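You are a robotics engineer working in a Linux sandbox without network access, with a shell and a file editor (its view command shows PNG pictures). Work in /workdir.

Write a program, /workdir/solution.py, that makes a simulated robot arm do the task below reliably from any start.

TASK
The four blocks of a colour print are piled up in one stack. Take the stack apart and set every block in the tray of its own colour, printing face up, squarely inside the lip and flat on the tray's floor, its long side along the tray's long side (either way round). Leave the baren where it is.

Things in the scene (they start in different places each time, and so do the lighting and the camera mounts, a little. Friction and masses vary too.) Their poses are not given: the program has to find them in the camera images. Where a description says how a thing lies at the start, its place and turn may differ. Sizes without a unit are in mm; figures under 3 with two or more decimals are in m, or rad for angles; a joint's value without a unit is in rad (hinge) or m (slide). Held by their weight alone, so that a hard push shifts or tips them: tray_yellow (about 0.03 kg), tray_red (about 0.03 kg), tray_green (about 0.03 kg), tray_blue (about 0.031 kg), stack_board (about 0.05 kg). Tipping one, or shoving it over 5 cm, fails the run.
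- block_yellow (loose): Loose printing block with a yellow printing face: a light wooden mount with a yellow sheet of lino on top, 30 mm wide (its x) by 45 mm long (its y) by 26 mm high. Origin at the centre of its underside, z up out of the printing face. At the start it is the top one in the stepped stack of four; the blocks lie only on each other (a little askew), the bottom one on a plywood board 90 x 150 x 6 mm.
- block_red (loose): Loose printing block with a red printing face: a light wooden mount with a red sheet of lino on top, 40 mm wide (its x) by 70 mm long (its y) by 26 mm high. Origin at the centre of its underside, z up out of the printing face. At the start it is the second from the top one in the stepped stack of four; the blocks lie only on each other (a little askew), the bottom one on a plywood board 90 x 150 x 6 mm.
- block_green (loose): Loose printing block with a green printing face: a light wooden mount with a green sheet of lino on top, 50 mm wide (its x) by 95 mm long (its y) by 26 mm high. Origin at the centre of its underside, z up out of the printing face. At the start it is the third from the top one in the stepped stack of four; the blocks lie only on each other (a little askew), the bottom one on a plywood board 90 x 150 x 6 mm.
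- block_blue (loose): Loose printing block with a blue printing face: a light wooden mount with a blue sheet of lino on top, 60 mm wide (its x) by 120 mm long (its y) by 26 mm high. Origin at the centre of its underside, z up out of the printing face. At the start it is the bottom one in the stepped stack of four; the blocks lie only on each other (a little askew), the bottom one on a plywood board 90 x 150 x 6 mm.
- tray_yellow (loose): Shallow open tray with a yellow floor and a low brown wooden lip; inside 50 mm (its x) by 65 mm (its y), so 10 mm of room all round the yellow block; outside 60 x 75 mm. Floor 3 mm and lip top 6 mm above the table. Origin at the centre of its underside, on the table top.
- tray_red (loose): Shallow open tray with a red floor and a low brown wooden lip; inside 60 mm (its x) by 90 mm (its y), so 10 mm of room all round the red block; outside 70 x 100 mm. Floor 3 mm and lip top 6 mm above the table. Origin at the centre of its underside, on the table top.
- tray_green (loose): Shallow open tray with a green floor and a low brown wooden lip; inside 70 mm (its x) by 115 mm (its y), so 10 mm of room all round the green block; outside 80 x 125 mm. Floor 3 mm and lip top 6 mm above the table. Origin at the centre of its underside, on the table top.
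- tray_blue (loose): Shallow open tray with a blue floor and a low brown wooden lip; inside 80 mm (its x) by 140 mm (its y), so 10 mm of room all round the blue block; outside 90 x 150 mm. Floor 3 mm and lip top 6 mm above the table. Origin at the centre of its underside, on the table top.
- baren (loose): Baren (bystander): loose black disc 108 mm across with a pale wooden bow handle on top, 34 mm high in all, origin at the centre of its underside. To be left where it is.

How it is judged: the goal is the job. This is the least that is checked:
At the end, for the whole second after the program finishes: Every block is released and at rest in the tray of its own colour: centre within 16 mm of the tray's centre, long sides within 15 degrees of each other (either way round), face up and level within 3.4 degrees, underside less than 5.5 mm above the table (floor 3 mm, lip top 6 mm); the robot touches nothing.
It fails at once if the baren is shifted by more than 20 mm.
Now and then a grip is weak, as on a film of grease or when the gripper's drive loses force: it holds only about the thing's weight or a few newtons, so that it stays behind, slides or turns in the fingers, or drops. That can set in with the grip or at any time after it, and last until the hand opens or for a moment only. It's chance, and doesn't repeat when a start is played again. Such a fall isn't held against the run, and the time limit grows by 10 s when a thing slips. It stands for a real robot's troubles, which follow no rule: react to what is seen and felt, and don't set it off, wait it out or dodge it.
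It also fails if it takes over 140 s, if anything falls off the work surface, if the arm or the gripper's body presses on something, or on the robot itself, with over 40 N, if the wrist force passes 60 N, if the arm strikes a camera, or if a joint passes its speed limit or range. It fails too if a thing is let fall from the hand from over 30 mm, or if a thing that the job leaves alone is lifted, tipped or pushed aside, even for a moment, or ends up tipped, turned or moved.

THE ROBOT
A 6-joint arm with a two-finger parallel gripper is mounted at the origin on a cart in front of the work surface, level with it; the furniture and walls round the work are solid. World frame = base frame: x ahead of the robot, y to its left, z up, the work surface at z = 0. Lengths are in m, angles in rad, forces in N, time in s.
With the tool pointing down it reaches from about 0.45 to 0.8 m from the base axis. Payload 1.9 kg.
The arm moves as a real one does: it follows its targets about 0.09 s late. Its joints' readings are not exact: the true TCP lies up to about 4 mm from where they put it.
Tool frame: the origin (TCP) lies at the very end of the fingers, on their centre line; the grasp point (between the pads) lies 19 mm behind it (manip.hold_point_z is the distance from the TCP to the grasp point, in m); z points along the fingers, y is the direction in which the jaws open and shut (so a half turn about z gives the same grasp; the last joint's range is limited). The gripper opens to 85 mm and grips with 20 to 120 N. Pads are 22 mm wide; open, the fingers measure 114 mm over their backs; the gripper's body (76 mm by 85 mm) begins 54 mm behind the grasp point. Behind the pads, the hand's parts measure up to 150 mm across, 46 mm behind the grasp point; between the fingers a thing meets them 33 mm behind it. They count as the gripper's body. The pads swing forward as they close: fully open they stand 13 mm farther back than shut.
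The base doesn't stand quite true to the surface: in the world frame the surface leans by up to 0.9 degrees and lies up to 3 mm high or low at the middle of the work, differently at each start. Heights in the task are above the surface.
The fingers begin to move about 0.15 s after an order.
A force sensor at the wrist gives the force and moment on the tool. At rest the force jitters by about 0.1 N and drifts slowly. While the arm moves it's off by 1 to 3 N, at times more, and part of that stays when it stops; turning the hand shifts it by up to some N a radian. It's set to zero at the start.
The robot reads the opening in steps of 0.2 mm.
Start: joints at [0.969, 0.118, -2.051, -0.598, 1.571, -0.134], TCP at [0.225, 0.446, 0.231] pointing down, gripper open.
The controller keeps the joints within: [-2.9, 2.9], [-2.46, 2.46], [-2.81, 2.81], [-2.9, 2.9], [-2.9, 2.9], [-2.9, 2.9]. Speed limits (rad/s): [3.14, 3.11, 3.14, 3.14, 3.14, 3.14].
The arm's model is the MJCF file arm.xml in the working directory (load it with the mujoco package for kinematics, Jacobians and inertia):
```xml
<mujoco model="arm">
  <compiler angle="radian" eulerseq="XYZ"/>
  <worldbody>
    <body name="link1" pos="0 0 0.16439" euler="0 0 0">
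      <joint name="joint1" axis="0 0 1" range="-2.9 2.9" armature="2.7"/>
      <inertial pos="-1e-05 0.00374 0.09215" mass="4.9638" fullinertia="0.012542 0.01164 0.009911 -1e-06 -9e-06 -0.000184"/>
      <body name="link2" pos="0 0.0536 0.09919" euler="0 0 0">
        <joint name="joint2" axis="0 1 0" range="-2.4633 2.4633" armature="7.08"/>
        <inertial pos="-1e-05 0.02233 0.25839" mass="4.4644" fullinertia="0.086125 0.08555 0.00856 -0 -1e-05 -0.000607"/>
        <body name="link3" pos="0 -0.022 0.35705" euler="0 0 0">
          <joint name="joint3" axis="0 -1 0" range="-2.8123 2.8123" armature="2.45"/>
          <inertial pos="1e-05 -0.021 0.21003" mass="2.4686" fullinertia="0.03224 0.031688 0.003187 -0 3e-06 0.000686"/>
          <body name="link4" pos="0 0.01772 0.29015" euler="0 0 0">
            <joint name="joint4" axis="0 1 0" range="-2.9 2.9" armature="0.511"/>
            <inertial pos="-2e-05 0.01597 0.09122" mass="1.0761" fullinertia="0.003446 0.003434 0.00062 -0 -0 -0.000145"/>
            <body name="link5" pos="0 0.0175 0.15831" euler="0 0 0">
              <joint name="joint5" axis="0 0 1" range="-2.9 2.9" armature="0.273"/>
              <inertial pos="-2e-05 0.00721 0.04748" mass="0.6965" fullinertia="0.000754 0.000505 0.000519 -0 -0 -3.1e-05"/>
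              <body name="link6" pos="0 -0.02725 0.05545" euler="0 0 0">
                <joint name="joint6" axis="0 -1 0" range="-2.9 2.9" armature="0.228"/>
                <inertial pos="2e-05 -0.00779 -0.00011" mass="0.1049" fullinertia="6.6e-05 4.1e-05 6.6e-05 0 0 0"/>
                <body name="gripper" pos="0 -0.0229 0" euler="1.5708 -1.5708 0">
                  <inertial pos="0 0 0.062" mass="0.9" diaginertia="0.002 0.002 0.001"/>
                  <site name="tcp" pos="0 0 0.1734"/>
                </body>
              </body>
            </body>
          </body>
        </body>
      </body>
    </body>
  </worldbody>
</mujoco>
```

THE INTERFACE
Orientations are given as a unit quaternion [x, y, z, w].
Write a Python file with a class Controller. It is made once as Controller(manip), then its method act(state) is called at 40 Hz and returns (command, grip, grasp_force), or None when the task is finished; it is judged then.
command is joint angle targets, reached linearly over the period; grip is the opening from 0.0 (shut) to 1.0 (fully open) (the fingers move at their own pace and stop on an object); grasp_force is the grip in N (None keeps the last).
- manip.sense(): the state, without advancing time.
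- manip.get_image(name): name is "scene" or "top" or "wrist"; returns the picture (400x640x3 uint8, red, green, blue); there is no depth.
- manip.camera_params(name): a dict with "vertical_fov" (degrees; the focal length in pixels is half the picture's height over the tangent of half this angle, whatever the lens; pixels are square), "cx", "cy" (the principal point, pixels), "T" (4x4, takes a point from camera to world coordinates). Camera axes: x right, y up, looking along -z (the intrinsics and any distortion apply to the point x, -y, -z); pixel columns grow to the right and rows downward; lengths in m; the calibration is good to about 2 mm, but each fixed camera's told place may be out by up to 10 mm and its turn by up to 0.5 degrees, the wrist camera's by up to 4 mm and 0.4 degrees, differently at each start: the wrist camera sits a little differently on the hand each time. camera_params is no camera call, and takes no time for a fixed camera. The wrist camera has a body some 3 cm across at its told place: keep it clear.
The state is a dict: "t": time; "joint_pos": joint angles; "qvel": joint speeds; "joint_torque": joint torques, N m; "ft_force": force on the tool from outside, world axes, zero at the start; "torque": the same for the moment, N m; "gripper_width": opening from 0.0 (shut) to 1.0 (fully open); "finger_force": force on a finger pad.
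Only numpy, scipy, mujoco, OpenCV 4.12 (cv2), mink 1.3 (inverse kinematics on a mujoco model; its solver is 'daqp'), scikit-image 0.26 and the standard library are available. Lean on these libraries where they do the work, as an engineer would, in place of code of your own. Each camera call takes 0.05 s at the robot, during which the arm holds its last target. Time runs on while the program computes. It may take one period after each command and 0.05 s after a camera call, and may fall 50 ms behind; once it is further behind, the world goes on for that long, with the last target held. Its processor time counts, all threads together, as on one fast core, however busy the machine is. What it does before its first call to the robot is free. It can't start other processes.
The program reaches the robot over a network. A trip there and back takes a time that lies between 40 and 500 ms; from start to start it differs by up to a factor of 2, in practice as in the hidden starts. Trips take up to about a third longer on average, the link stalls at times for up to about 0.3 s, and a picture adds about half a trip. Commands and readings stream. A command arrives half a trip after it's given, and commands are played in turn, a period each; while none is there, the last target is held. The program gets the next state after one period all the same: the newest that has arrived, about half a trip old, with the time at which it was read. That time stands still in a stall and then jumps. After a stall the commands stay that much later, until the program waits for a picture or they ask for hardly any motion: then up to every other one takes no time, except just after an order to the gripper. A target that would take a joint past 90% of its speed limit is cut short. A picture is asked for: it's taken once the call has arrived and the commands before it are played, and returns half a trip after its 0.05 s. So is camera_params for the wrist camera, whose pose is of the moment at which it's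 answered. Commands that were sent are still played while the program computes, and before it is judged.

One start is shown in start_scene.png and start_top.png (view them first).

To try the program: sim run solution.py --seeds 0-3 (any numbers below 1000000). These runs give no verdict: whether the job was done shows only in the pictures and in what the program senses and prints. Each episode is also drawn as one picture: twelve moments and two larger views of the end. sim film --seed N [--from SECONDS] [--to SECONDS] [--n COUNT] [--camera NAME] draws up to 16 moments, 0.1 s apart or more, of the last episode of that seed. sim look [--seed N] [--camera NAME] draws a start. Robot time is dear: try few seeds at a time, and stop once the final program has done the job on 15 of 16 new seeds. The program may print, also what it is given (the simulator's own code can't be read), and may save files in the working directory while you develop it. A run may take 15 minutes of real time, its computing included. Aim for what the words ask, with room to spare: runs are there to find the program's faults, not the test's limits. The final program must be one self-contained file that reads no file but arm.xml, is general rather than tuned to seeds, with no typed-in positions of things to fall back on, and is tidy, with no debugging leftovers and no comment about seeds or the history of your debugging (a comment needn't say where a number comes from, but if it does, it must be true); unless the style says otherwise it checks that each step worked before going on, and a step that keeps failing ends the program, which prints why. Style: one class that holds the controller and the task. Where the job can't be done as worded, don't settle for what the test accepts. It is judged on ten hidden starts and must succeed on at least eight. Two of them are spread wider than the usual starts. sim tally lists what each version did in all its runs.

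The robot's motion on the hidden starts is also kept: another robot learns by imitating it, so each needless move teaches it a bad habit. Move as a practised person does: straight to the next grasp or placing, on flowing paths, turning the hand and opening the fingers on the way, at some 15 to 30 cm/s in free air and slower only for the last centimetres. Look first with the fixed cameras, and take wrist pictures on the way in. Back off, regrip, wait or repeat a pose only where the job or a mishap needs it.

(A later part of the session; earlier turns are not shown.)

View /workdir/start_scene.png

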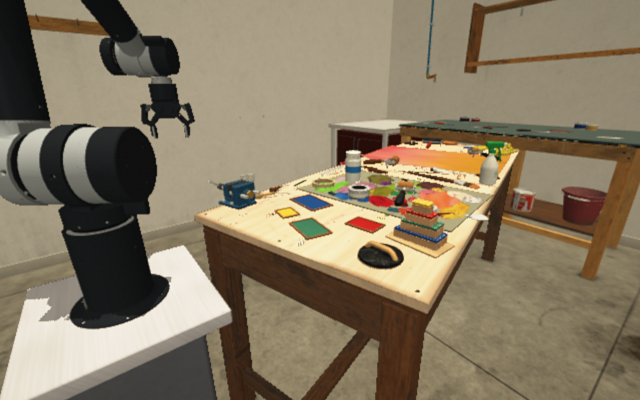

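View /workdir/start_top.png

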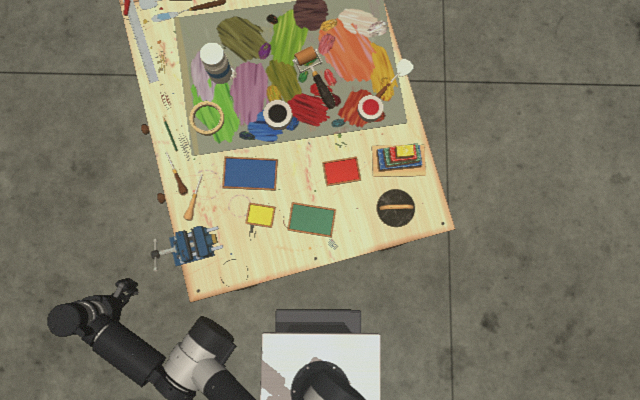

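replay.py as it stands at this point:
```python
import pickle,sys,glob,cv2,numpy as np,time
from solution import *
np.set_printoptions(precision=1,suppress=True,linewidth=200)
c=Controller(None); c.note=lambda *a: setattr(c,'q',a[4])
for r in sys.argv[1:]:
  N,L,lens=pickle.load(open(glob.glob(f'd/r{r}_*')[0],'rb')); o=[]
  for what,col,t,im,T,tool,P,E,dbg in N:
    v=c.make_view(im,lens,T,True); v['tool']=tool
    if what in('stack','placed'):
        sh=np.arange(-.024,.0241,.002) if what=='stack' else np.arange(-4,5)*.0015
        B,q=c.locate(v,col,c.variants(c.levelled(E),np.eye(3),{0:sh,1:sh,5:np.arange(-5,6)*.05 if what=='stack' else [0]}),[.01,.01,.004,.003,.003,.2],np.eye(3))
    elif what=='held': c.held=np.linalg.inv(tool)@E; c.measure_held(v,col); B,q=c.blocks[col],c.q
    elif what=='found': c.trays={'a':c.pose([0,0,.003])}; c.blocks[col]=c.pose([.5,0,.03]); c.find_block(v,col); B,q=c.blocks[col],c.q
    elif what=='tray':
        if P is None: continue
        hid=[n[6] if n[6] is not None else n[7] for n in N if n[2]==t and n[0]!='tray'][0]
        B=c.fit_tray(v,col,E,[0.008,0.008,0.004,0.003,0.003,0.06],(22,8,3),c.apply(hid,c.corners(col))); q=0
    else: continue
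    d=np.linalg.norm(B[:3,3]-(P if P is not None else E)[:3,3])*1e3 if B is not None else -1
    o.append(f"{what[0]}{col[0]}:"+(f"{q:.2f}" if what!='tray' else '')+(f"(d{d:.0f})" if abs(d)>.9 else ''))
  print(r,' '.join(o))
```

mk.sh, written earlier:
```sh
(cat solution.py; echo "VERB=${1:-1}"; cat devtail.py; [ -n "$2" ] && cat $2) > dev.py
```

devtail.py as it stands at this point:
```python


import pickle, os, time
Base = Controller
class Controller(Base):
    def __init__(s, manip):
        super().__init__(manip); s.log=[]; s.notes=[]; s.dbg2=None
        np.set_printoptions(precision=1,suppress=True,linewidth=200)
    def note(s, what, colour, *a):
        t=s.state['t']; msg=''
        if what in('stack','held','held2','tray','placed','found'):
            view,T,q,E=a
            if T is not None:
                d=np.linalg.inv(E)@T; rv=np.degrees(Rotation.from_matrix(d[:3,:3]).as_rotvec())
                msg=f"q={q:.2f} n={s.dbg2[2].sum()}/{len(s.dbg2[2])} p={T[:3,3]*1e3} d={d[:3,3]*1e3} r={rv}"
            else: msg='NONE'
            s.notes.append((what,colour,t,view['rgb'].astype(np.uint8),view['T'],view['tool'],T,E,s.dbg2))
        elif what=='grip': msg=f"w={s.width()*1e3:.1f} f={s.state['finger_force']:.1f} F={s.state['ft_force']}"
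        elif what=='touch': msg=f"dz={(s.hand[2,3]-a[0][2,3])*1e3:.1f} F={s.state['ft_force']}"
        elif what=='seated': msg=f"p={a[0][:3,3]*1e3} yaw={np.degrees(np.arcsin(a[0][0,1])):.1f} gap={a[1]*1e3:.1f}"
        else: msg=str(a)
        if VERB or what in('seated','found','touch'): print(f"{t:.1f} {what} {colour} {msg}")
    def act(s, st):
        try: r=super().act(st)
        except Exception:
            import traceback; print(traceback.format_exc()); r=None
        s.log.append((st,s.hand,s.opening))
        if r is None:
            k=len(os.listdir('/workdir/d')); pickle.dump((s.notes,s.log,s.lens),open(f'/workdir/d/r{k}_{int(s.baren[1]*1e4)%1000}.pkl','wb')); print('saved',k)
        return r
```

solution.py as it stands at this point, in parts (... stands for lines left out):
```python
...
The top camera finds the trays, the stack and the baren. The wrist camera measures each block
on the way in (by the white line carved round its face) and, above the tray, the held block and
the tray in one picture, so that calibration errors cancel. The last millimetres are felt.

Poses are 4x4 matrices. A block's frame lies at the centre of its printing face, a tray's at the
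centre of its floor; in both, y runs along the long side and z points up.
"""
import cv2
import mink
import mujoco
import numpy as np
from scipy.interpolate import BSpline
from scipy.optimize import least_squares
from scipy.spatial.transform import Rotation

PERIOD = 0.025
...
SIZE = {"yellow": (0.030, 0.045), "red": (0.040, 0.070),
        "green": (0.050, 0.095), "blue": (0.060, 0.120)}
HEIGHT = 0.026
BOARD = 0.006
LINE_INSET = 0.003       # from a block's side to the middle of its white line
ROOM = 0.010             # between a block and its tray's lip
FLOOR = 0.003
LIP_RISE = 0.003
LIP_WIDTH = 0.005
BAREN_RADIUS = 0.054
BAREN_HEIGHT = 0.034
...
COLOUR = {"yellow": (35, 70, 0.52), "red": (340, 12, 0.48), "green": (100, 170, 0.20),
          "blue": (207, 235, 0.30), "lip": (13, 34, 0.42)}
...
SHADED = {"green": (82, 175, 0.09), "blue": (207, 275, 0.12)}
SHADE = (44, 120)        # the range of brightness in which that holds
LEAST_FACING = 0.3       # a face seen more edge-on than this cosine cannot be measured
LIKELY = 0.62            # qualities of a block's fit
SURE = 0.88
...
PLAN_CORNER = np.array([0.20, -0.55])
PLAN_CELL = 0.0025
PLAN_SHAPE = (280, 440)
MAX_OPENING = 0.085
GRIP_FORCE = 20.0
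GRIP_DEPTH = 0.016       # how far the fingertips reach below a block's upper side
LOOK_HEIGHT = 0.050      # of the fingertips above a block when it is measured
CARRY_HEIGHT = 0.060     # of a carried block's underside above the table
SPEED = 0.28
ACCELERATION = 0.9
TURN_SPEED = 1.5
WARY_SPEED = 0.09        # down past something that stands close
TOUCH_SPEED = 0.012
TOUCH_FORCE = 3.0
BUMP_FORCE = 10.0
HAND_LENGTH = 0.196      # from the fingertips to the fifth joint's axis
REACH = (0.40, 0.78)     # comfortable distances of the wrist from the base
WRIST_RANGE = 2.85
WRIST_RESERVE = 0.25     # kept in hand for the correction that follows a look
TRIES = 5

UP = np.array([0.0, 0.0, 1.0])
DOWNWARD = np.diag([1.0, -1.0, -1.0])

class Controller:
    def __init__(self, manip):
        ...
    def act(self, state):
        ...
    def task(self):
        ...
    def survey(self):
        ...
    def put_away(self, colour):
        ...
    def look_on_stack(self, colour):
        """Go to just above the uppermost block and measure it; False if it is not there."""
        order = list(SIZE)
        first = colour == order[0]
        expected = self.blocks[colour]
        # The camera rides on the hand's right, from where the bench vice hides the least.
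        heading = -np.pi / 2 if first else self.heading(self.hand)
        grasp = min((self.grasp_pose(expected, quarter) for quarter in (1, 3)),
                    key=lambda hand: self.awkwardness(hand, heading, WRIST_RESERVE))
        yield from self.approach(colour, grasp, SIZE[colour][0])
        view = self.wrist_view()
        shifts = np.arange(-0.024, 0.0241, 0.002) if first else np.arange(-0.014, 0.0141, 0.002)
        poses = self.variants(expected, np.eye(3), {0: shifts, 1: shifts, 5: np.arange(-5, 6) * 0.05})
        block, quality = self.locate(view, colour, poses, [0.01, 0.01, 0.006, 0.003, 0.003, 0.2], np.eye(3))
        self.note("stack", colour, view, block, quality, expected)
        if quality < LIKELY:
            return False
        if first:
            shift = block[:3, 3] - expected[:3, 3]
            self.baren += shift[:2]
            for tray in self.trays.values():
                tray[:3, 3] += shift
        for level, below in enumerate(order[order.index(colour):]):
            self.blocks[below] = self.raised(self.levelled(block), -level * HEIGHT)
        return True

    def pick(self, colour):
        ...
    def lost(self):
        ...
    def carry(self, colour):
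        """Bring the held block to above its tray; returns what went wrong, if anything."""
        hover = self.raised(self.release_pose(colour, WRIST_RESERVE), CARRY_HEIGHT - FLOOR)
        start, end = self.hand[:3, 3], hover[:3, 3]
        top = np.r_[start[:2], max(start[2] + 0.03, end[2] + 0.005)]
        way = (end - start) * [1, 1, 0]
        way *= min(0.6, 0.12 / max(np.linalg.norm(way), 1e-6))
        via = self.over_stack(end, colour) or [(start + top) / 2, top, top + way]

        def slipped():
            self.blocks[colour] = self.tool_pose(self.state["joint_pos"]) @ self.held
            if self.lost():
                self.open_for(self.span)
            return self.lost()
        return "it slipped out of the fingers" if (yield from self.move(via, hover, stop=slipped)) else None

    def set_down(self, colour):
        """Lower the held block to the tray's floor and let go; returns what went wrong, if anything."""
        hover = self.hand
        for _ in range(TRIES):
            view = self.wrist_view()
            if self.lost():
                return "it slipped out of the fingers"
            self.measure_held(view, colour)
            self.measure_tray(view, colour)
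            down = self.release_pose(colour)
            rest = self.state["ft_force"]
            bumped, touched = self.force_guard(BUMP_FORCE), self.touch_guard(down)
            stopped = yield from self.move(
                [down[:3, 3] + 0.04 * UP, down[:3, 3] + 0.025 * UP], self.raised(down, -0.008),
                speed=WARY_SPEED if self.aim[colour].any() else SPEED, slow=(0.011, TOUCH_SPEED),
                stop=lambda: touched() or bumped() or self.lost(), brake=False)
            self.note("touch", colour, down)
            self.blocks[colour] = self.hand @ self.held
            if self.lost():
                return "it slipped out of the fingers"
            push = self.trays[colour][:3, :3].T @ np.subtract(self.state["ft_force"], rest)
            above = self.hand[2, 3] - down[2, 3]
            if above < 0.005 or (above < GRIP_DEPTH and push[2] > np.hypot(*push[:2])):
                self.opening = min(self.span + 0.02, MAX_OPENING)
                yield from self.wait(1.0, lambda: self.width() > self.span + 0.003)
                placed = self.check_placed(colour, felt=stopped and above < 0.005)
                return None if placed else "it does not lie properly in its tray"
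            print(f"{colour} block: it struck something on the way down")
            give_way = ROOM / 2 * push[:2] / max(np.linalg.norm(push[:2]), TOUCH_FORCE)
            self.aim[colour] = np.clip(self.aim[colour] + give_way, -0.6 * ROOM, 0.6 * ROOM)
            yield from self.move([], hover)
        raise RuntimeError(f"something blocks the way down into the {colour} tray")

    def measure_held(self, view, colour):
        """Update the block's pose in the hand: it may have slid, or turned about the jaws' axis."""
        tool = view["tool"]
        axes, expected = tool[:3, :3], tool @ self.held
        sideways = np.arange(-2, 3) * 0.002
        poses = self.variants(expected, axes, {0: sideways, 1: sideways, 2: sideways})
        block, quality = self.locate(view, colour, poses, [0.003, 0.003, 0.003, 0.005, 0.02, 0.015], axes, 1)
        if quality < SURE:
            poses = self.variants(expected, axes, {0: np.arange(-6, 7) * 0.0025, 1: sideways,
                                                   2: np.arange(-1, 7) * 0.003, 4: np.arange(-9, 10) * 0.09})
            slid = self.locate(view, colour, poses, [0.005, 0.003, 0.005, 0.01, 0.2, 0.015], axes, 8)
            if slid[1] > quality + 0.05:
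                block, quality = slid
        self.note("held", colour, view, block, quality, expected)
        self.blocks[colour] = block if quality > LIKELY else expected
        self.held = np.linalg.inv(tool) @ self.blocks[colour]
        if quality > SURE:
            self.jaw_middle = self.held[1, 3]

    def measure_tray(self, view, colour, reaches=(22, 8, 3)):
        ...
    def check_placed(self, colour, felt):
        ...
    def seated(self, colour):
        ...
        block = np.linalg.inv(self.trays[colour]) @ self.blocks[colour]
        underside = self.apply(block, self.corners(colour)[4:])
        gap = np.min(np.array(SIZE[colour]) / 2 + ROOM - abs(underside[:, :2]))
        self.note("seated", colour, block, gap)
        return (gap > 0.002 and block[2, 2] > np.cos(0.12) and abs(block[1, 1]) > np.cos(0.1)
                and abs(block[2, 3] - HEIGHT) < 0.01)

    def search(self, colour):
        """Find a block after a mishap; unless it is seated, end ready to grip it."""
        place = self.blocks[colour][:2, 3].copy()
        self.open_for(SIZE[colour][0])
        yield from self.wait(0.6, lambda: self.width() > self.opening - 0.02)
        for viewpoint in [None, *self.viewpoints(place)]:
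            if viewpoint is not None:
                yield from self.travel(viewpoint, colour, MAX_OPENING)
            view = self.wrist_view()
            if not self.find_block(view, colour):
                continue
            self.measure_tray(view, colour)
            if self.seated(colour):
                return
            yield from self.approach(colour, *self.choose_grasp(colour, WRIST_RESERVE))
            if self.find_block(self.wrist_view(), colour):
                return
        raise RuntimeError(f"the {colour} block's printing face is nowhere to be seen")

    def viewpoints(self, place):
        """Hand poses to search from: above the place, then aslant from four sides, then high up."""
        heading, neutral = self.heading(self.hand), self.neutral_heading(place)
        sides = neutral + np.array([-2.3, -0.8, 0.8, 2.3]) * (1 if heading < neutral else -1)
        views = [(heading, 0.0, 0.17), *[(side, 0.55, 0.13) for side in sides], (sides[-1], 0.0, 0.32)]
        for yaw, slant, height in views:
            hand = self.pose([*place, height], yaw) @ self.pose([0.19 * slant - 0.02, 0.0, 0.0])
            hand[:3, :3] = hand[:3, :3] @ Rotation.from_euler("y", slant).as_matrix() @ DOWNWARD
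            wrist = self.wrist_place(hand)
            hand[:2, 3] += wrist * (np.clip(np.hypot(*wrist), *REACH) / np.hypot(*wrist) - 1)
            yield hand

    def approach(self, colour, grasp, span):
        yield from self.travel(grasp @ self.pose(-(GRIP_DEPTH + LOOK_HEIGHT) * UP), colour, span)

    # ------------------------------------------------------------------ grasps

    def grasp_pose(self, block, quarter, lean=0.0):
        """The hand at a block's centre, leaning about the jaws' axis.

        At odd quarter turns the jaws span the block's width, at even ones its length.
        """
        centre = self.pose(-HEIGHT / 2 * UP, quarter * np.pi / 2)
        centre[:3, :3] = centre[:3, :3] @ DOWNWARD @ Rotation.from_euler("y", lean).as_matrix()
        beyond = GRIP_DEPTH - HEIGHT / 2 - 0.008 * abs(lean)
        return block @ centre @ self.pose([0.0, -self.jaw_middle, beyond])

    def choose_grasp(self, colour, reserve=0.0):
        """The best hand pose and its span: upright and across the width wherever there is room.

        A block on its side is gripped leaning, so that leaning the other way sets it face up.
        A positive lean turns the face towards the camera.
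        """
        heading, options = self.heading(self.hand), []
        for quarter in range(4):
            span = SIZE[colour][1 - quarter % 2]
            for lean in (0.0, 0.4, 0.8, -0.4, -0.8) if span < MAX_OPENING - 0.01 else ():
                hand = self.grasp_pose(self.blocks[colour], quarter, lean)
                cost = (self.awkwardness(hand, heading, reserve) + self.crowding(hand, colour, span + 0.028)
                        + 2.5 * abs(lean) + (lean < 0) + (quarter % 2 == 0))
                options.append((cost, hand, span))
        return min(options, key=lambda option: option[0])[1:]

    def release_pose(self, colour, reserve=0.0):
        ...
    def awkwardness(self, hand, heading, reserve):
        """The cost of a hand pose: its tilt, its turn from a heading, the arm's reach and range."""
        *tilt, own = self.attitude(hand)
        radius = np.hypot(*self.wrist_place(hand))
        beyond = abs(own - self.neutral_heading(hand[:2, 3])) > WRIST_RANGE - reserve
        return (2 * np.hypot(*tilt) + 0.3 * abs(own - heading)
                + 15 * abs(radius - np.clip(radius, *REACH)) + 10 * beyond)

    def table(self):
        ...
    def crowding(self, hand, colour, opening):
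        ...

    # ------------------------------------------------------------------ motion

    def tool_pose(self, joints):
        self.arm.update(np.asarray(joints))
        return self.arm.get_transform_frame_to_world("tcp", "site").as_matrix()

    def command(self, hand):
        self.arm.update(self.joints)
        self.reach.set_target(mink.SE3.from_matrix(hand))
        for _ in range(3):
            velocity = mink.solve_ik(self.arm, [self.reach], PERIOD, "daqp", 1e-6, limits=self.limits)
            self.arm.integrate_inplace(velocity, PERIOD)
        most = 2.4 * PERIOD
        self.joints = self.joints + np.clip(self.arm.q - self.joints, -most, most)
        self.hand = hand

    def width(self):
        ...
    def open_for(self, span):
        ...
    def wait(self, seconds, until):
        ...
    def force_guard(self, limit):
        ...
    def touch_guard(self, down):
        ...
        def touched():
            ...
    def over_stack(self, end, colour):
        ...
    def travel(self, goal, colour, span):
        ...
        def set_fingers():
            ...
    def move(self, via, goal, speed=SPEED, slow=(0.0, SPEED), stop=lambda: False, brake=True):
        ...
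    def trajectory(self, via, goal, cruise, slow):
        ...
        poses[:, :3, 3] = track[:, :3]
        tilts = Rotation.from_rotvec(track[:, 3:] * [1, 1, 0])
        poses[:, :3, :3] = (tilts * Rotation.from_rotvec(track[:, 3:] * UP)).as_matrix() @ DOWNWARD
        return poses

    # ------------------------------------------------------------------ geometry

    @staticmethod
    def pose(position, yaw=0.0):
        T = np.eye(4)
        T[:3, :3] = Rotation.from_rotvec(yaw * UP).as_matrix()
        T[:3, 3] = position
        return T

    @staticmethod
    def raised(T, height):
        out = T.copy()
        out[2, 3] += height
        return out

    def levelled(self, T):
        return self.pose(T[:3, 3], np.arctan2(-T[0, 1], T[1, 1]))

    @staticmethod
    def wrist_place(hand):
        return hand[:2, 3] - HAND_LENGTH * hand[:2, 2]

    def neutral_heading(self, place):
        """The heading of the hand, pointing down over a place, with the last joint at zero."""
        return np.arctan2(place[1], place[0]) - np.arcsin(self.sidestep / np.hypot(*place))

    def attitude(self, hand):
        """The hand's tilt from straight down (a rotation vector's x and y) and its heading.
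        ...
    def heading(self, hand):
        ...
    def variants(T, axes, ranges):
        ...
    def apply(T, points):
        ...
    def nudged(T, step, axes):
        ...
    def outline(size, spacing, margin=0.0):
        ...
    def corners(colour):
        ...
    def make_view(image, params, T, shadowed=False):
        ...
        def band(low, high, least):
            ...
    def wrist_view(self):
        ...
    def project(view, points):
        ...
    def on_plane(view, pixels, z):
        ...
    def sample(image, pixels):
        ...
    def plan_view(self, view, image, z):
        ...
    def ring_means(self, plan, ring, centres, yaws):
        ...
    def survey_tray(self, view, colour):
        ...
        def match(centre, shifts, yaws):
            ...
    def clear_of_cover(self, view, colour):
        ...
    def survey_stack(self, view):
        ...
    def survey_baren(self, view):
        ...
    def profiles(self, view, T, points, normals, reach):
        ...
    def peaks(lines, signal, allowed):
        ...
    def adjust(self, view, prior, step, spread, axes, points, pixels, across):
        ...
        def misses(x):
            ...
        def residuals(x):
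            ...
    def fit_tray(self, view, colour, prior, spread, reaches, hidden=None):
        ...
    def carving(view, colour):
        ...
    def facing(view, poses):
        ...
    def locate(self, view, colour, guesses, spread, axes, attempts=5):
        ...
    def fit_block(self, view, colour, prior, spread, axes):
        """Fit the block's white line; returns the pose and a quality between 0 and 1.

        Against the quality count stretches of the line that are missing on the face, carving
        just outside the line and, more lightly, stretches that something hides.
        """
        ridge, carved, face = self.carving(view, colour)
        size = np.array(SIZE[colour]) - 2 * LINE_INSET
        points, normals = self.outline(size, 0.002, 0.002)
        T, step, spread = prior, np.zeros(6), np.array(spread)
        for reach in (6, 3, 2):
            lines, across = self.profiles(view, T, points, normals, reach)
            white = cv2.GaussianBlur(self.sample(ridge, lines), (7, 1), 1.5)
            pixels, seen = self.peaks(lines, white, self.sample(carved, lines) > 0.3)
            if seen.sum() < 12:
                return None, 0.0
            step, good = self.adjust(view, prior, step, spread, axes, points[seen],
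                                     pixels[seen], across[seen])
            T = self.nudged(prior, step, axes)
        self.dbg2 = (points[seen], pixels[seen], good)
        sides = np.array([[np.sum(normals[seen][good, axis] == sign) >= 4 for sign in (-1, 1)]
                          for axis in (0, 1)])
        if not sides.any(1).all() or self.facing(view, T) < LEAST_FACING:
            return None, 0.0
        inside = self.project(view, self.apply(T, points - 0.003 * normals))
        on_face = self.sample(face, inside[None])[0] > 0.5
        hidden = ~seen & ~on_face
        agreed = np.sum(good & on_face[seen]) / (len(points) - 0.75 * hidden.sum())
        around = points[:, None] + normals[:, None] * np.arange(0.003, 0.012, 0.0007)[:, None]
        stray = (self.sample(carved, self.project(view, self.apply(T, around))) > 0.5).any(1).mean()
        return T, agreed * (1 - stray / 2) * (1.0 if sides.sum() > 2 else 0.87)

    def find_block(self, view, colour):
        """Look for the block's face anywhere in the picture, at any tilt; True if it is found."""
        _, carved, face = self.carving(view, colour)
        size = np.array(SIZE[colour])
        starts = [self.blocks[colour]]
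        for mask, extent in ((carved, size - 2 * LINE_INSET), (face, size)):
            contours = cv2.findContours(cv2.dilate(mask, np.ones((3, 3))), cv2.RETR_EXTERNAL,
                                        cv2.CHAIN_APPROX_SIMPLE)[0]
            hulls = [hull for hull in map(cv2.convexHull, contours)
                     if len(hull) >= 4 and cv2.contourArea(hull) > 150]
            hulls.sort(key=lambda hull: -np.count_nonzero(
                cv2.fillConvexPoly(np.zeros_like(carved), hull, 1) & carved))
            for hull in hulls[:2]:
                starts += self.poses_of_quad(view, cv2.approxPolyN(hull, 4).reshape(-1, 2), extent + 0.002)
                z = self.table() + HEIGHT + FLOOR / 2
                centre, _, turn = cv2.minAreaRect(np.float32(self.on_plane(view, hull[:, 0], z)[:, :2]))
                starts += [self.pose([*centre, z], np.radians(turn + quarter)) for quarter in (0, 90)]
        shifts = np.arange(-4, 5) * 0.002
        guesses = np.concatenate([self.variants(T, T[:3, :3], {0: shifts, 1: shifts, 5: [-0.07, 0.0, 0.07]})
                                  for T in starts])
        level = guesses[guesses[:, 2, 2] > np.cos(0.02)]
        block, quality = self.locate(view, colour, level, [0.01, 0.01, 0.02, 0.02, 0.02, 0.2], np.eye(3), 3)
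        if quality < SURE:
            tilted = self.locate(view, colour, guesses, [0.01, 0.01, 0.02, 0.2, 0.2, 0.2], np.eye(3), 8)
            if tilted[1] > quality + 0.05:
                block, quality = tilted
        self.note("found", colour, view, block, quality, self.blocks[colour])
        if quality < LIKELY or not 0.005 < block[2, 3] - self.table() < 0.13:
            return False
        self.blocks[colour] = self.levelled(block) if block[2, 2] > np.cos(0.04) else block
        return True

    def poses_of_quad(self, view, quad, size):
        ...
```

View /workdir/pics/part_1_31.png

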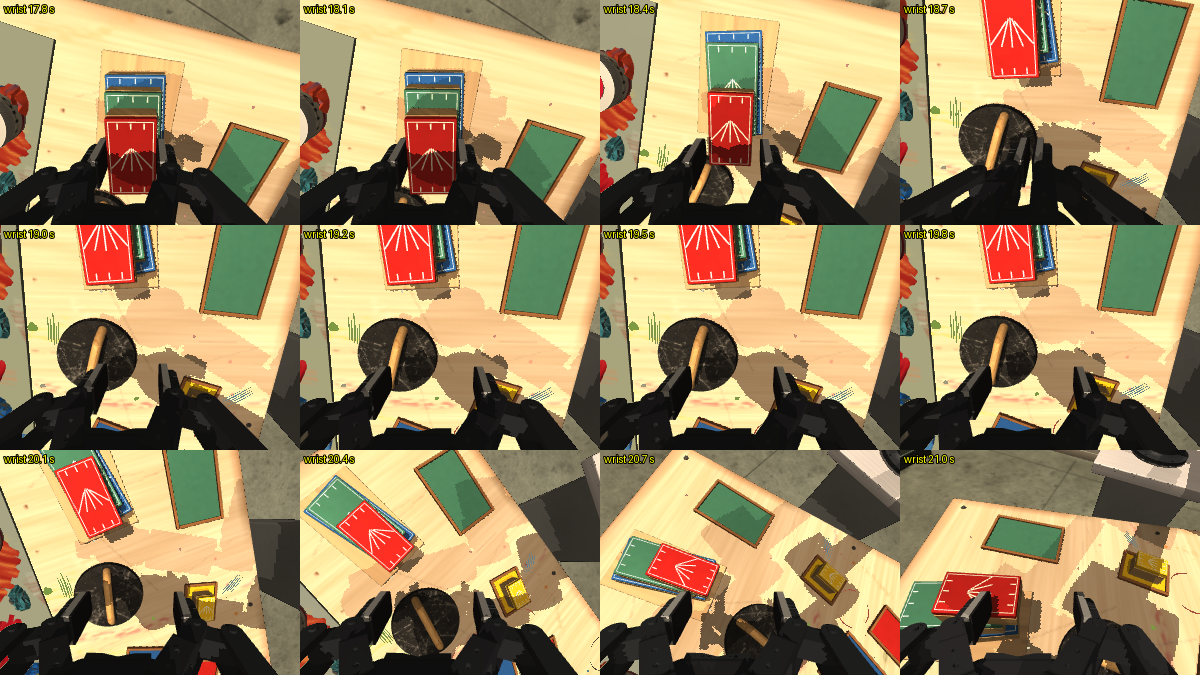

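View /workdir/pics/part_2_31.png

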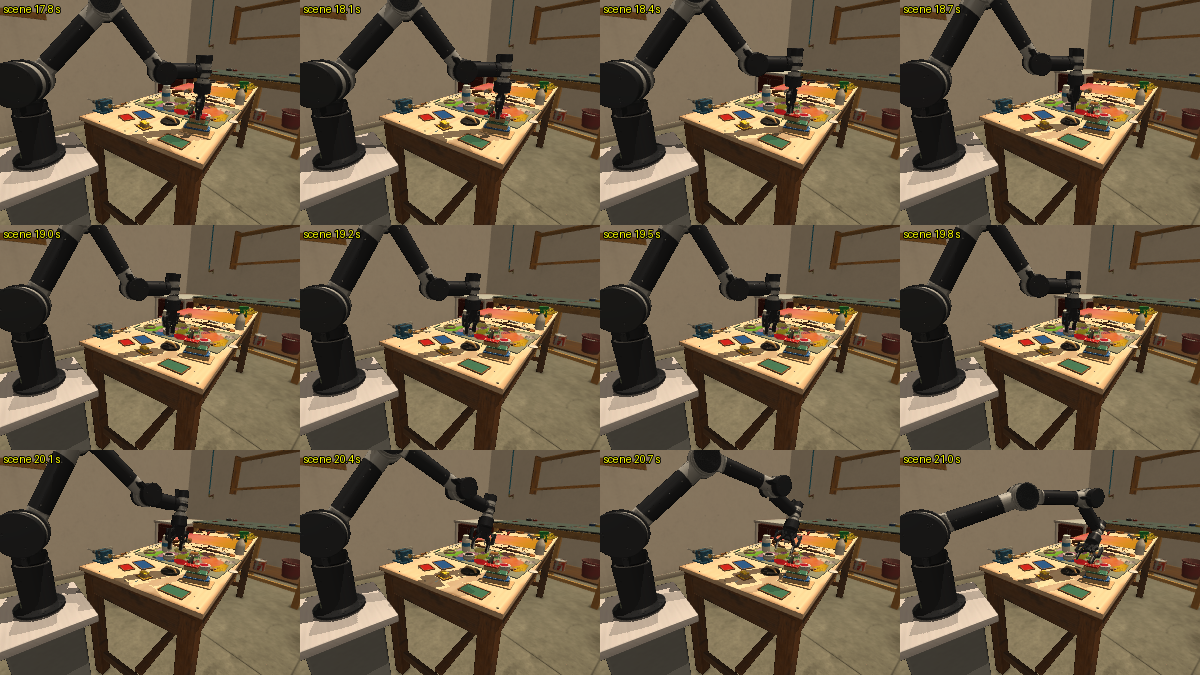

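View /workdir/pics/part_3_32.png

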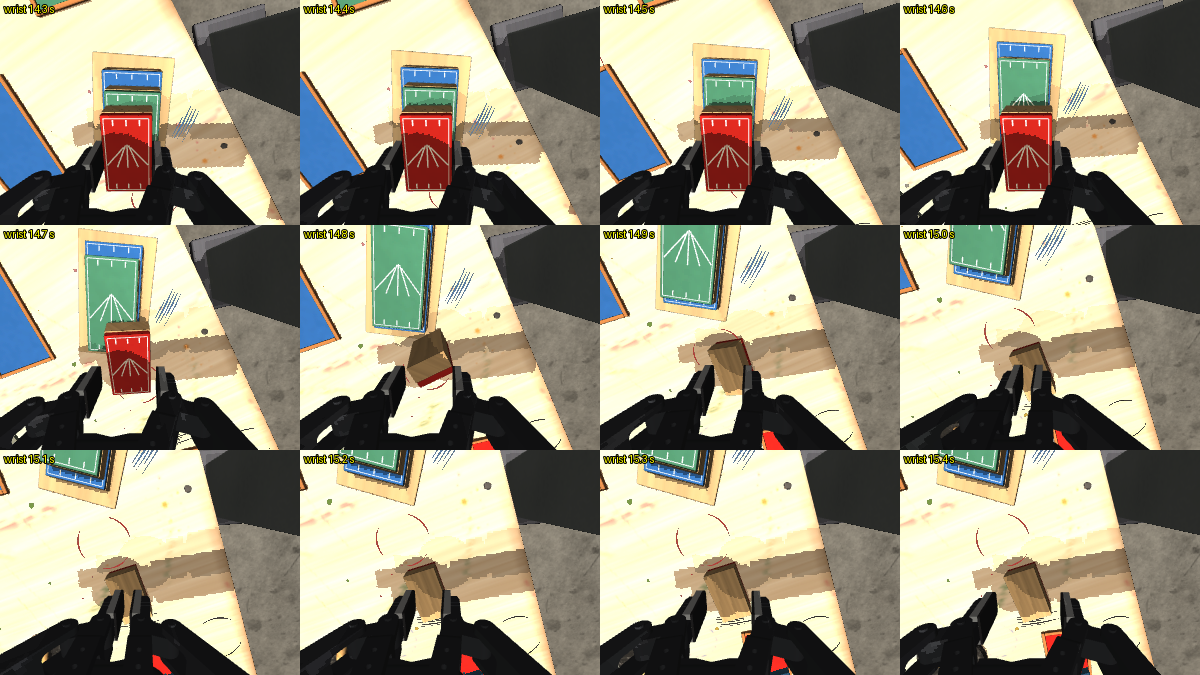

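```bash
cd /workdir; python - <<'E'
s=open('solution.py').read()
def cut(a,b,new):
    global s
    i=s.index(a); j=s.index(b,i) if b else len(s); s=s[:i]+new+s[j:]
def rep(a,b):
    global s
    assert a in s,a
    s=s.replace(a,b)
cut("HAND_LENGTH =","WRIST_RANGE","ELBOW_RANGE = (-2.76, -0.6)\nWRIST_CLEARANCE = 0.12   # of the fourth joint above the table\n")
cut("    @staticmethod\n    def wrist_place","    def neutral_heading","")
cut('''        grasp = min((self.grasp_pose(expected''',"        view = self.wrist_view()",'''        yield from self.approach(colour, *self.choose_grasp(colour, WRIST_RESERVE, heading))
''')
rep("heading = -np.pi / 2 if first else self.heading(self.hand)","heading = -np.pi / 2 if first else None")
cut("    def search(","    def approach",'''    def search(self, colour):
        """Find a block after a mishap; unless it is seated, end ready to grip it."""
        place = self.blocks[colour][:2, 3].copy()
        self.open_for(SIZE[colour][0])
        yield from self.wait(0.6, lambda: self.width() > self.opening - 0.02)
        for viewpoint in itertools.chain([None], self.viewpoints(place)):
            if viewpoint is not None:
                yield from self.travel(viewpoint, colour, MAX_OPENING)
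            view = self.wrist_view()
            if not self.find_block(view, colour):
                continue
            self.measure_tray(view, colour)
            if self.seated(colour):
                return
            yield from self.approach(colour, *self.choose_grasp(colour, WRIST_RESERVE))
            view = self.wrist_view()
            # A face that the grasp turns away from the camera cannot be measured again.
            if self.find_block(view, colour, known=True) or self.facing(view, self.blocks[colour]) < 0.5:
                return
        raise RuntimeError(f"the {colour} block's printing face is nowhere to be seen")

    def viewpoints(self, place):
        """Hand poses to search from: above the place, high up, then aslant from four sides."""
        heading, neutral = self.heading(self.hand), self.neutral_heading(place)
        sides = neutral + np.array([-2.3, -0.8, 0.8, 2.3]) * (1 if heading < neutral else -1)
        for yaw, slant, height in [(heading, 0.0, 0.17), (heading, 0.0, 0.28),
                                   *[(side, 0.55, 0.13) for side in sides]]:
            for share in (1.0, 0.7, 0.4):
                hand = self.pose([*place, height], yaw) @ self.pose([0.1 * slant * share - 0.02, 0, 0])
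                hand[:3, :3] = hand[:3, :3] @ Rotation.from_euler("y", slant * share).as_matrix() @ DOWNWARD
                if self.reachable(hand):
                    yield hand
                    break

''')
rep("import cv2\n","import itertools\n\nimport cv2\n")
rep("beyond = GRIP_DEPTH - HEIGHT / 2 - 0.008 * abs(lean)","beyond = GRIP_DEPTH - HEIGHT / 2 - min(0.008 * abs(lean), 0.006)")
cut("    def choose_grasp","    def table",'''    def choose_grasp(self, colour, reserve=0.0, heading=None):
        """The best hand pose and its span: upright and across the width wherever there is room.

        A block on its side is gripped leaning, so that leaning the other way sets it face up.
        A positive lean turns the face towards the camera.
        """
        block, options = self.blocks[colour], []
        for quarter, lean in itertools.product(range(4), (0.0, 0.4, 0.8, 1.25, -0.4, -0.8, -1.25)):
            span = SIZE[colour][1 - quarter % 2]
            if span < MAX_OPENING - 0.01:
                hand = self.grasp_pose(block, quarter, lean)
                cost = self.awkwardness(hand, heading) + self.crowding(hand, colour, span + 0.028)
                options.append((cost + 2.5 * abs(lean) + 0.5 * (lean < 0) + (quarter % 2 == 0), hand, span))
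        for cost, hand, span in sorted(options, key=lambda option: option[0]):
            if (cost < WORST_COST and self.reachable(hand, reserve)
                    and self.release_pose(colour, np.linalg.inv(hand) @ block, span) is not None):
                return hand, span
        raise RuntimeError(f"the {colour} block lies where the hand cannot get at it")

    def release_pose(self, colour, held, span, reserve=0.0):
        """The hand's pose that puts a held block down in its tray; None if there is none.

        If the hand has no room to level a block that sits askew, one edge is set down first.
        """
        options, underside = [], self.corners(colour)[4:]
        for yaw, askew in itertools.product((0, np.pi), (0.0, 0.25, -0.25, 0.5, -0.5)):
            flat = self.trays[colour] @ self.pose([*self.aim[colour], HEIGHT], yaw)
            block = self.nudged(flat, np.r_[0, 0, 0, askew * held[1, :3]], flat[:3, :3])
            turned = self.apply(block, underside)
            lowest = turned[:, 2].argmin()
            block[:3, 3] += self.apply(flat, underside)[lowest] - turned[lowest]
            hand = block @ np.linalg.inv(held)
            cost = self.awkwardness(hand) + self.crowding(hand, colour, span + 0.02) + 4 * abs(askew)
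            options.append((cost, hand))
        for cost, hand in sorted(options, key=lambda option: option[0]):
            if cost < WORST_COST and self.reachable(hand, reserve):
                return hand
        return self.release_pose(colour, held, span) if reserve else None

    def held_release_pose(self, colour, reserve=0.0):
        hand = self.release_pose(colour, self.held, self.span, reserve)
        if hand is None:
            raise RuntimeError(f"the hand cannot set the {colour} block down as it is held")
        return hand

    def awkwardness(self, hand, heading=None):
        """The cost of a hand pose's tilt and of its turn from a heading, by default the present one."""
        *tilt, own = self.attitude(hand)
        turn = abs(own - (self.heading(self.hand) if heading is None else heading))
        return 2 * np.hypot(*tilt) + 0.3 * turn

    def reachable(self, hand, reserve=0.0):
        """Whether the arm gets there neither stretched nor folded, with its wrist off the table."""
        neutral = self.neutral_heading(hand[:2, 3])
        start = [neutral, *self.joints[1:5], np.clip(neutral - self.heading(hand), -WRIST_RANGE, WRIST_RANGE)]
        joints = self.solve(hand, np.array(start), 8)
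        return (np.allclose(self.tool_pose(joints), hand, atol=0.003)
                and ELBOW_RANGE[0] < joints[2] < ELBOW_RANGE[1]
                and abs(joints[5]) < WRIST_RANGE - reserve
                and self.arm.data.body("link4").xpos[2] > WRIST_CLEARANCE)

''')
rep("self.release_pose(colour, WRIST_RESERVE)","self.held_release_pose(colour, WRIST_RESERVE)")
rep("down = self.release_pose(colour)","down = self.held_release_pose(colour)")
rep("TRIES = 5","WORST_COST = 8.0         # of a grasp or a release that is still tried\nTRIES = 5")
cut("    def command(","        most =",'''    def solve(self, hand, start, iterations):
        self.arm.update(start)
        self.reach.set_target(mink.SE3.from_matrix(hand))
        for _ in range(iterations):
            velocity = mink.solve_ik(self.arm, [self.reach], PERIOD, "daqp", 1e-6, limits=self.limits)
            self.arm.integrate_inplace(velocity, PERIOD)
        return self.arm.q

    def command(self, hand):
''')
rep("np.clip(self.arm.q - self.joints, -most, most)","np.clip(self.solve(hand, self.joints, 3) - self.joints, -most, most)")
rep('''            self.blocks[colour] = self.tool_pose(self.state["joint_pos"]) @ self.held
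''','''            if self.state["finger_force"] > 1.0:
                self.blocks[colour] = self.tool_pose(self.state["joint_pos"]) @ self.held
''')
rep("(1.0 if sides.sum() > 2 else 0.87)","(0.95 ** (4 - sides.sum()))")
rep('''    def find_block(self, view, colour):
        """Look for the block's face anywhere in the picture, at any tilt; True if it is found."""''','''    def find_block(self, view, colour, known=False):
        """Look for the block's face anywhere in the picture, at any tilt; True if it is found.

        Part of a level face looks like a tilted one, so a new tilt must be seen beyond doubt.
        """''')
rep('''            tilted = self.locate(view, colour, guesses, [0.01, 0.01, 0.02, 0.2, 0.2, 0.2], np.eye(3), 8)
            if tilted[1] > quality + 0.05:
                block, quality = tilted
''','''            tilted, better = self.locate(view, colour, guesses, [0.01, 0.01, 0.02, 0.2, 0.2, 0.2], np.eye(3), 8)
            normal = self.blocks[colour][:3, 2] if known else UP
            if better > quality + 0.05 and (better > 0.9 or tilted[:3, 2] @ normal > np.cos(0.15)):
                block, quality = tilted, better
''')
rep('''            self.measure_held(view, colour)
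''','''            seen = self.measure_held(view, colour)
''')
rep("felt=stopped and above < 0.005","felt=seen and stopped and above < 0.005")
rep('''            self.jaw_middle = self.held[1, 3]
''','''            self.jaw_middle = self.held[1, 3]
        return quality > LIKELY
''')
rep('''"""Update the block's pose in the hand: it may have slid, or turned about the jaws' axis."""''','''"""Update the block's pose in the hand, where it may have slid or turned; True if seen."""''')
open('solution.py','w').write(s)
d=open('devtail.py').read().replace("if r is None:\n","if r is None or len(s.log)%9999==0:\n")
E
python replay.py 3 4 5 7 9 12; python syn.py | grep -c BAD
cat > side.py <<'E'
class Controller(Controller):
    """dev only: first lays the yellow and red blocks on their side / end in the tray"""
    def put_away(s, colour):
        if colour in QUART:
            yield from s.look_on_stack(colour)
            B=s.blocks[colour]; span=SIZE[colour][1-QUART[colour]%2]
            opts=[(s.grasp_pose(B,q,l),q,l) for q in (QUART[colour],QUART[colour]+2) for l in (.75,-.75)]
            for g,q,l in sorted(opts,key=lambda o:s.awkwardness(o[0])):
                fake=np.linalg.inv(s.grasp_pose(B,q,-l))@B
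                fake[:3,3]+=fake[:3,2]*-(SIZE[colour][QUART[colour]%2]/2-.013)
                if s.reachable(g) and s.release_pose(colour,fake,span) is not None: break
            s.choose_grasp=lambda *a:(g,span)
            print('pick',(yield from s.pick(colour))); del s.choose_grasp
            s.held=fake; s.measure_held=lambda *a:False
            yield from s.carry(colour); print('down',(yield from s.set_down(colour))); del s.measure_held
            yield from s.move([],s.raised(s.hand,.08))
            s.blocks[colour]=s.levelled(s.raised(s.trays[colour],.03))
            def no(c):
                return False
                yield
            s.look_on_stack=no; yield from super().put_away(colour); del s.look_on_stack
        else: raise RuntimeError('test over')
QUART={'yellow':1,'red':0}
E
sh mk.sh 1 side.py; sim run dev.py --seeds 27
```

```text
3 sy:0.97 hy:1.00(d4) ty:(d2) py:0.00(d-1) fy:1.00(d30) fy:0.00(d148) fy:0.00(d149) fy:0.00(d149) fy:0.93(d20) fy:0.00(d149) fy:0.00(d149)
4 sy:0.97 hy:0.98 ty: py:0.63 ty: sr:0.95 hr:0.96 tr: pr:0.91 tr: sg:0.97 hg:0.94 tg:(d2) pg:0.95 tg: sb:0.96 hb:0.81 tb: pb:0.82 tb:
5 sy:0.94 hy:1.00 ty: py:0.98 ty: sr:0.97 hr:0.95 tr: pr:1.00 tr: sg:0.97 hg:0.77 tg:(d3) pg:0.81 tg: sb:0.97 hb:0.83 tb: pb:0.75 tb:
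7 sy:0.97 hy:1.00 ty: py:0.99 ty: sr:0.97 hr:0.93 tr: pr:1.00 tr: sg:0.90 fg:0.89 fg:0.87 fg:0.86 fg:0.90 fg:0.62(d14) fg:0.60(d299) fg:0.55(d253) fg:0.80(d5) tg: fg:0.88
9 sy:0.97 hy:1.00 ty: hy:1.00 ty: py:0.78(d1) fy:0.77(d8) ty: sr:0.98 hr:0.96 tr: pr:1.00 tr: sg:0.98 hg:0.94 tg: pg:0.97 tg: sb:0.96 hb:0.84 tb: pb:0.81 tb:
12 sy:0.86 fy:0.34(d161) fy:0.94 ty: fy:0.98 hy:1.00 ty: py:1.00 ty: sr:0.97 fr:0.78 tr: fr:0.96 hr:0.96 tr: pr:0.99 tr: sg:0.98 fg:0.98 tg: fg:0.98 hg:0.94 tg: pg:0.93 tg: sb:0.96 fb:0.95 tb: fb:0.91 hb:0.82 tb: pb:0.82 tb:
10
seed 27: ran (20.96 s, 1.07 s of it while the program computed)
  peaks (forces smoothed over 0.04 s; joint_speed as a share of its limit): {'wrist_N': 10.8, 'joint_speed': 0.77}
  printed:
    3.3 stack yellow q=0.97 n=60/60 p=[500.4 -84.4 111.9] d=[6.  4.2 1.9] r=[-0.  0. -1.]
    5.5 grip yellow w=29.0 f=24.3 F=[-1.8  0.2  7.4]
    pick None
    7.5 tray yellow q=0.00 n=73/73 p=[499.  244.8   9.4] d=[3.5 6.8 4.5] r=[ 0.4 -0.  -1. ]
    8.6 touch yellow dz=-1.1 F=[-4.  -0.7  8. ]
    8.9 placed yellow NONE
    8.9 found yellow q=0.94 n=62/62 p=[497.4 234.7  29.7] d=[ 1.  10.1 -4.6] r=[  -0.7 -127.4 -126.5]
    8.9 tray yellow q=0.00 n=51/54 p=[499.1 243.1   7.6] d=[ 0.2 -1.7 -1.8] r=[ 0.1 -0.  -0.2]
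    8.9 seated yellow p=[-1.1 -8.4 22.1] yaw=-0.6 gap=8.5
    down it does not lie properly in its tray
    yellow block: it is not on the stack
    10.0 found yellow q=0.59 n=33/39 p=[496.  226.3  39.8] d=[ -1.9 -16.9   2.2] r=[ -0.8  -1.7 179.6]
    11.4 found yellow NONE
    12.6 found yellow NONE
    13.9 found yellow q=0.41 n=58/59 p=[507.3 249.9  16. ] d=[  7.7   7.4 -21.5] r=[ -0.1   0.1 158.4]
    15.7 found yellow NONE
    17.6 found yellow NONE
    19.5 found yellow NONE
    Stopped: the yellow block's printing face is nowhere to be seen
    saved 13
seed 27 drawn, picture: /workdir/pics/film_15_27.png
1 run
```

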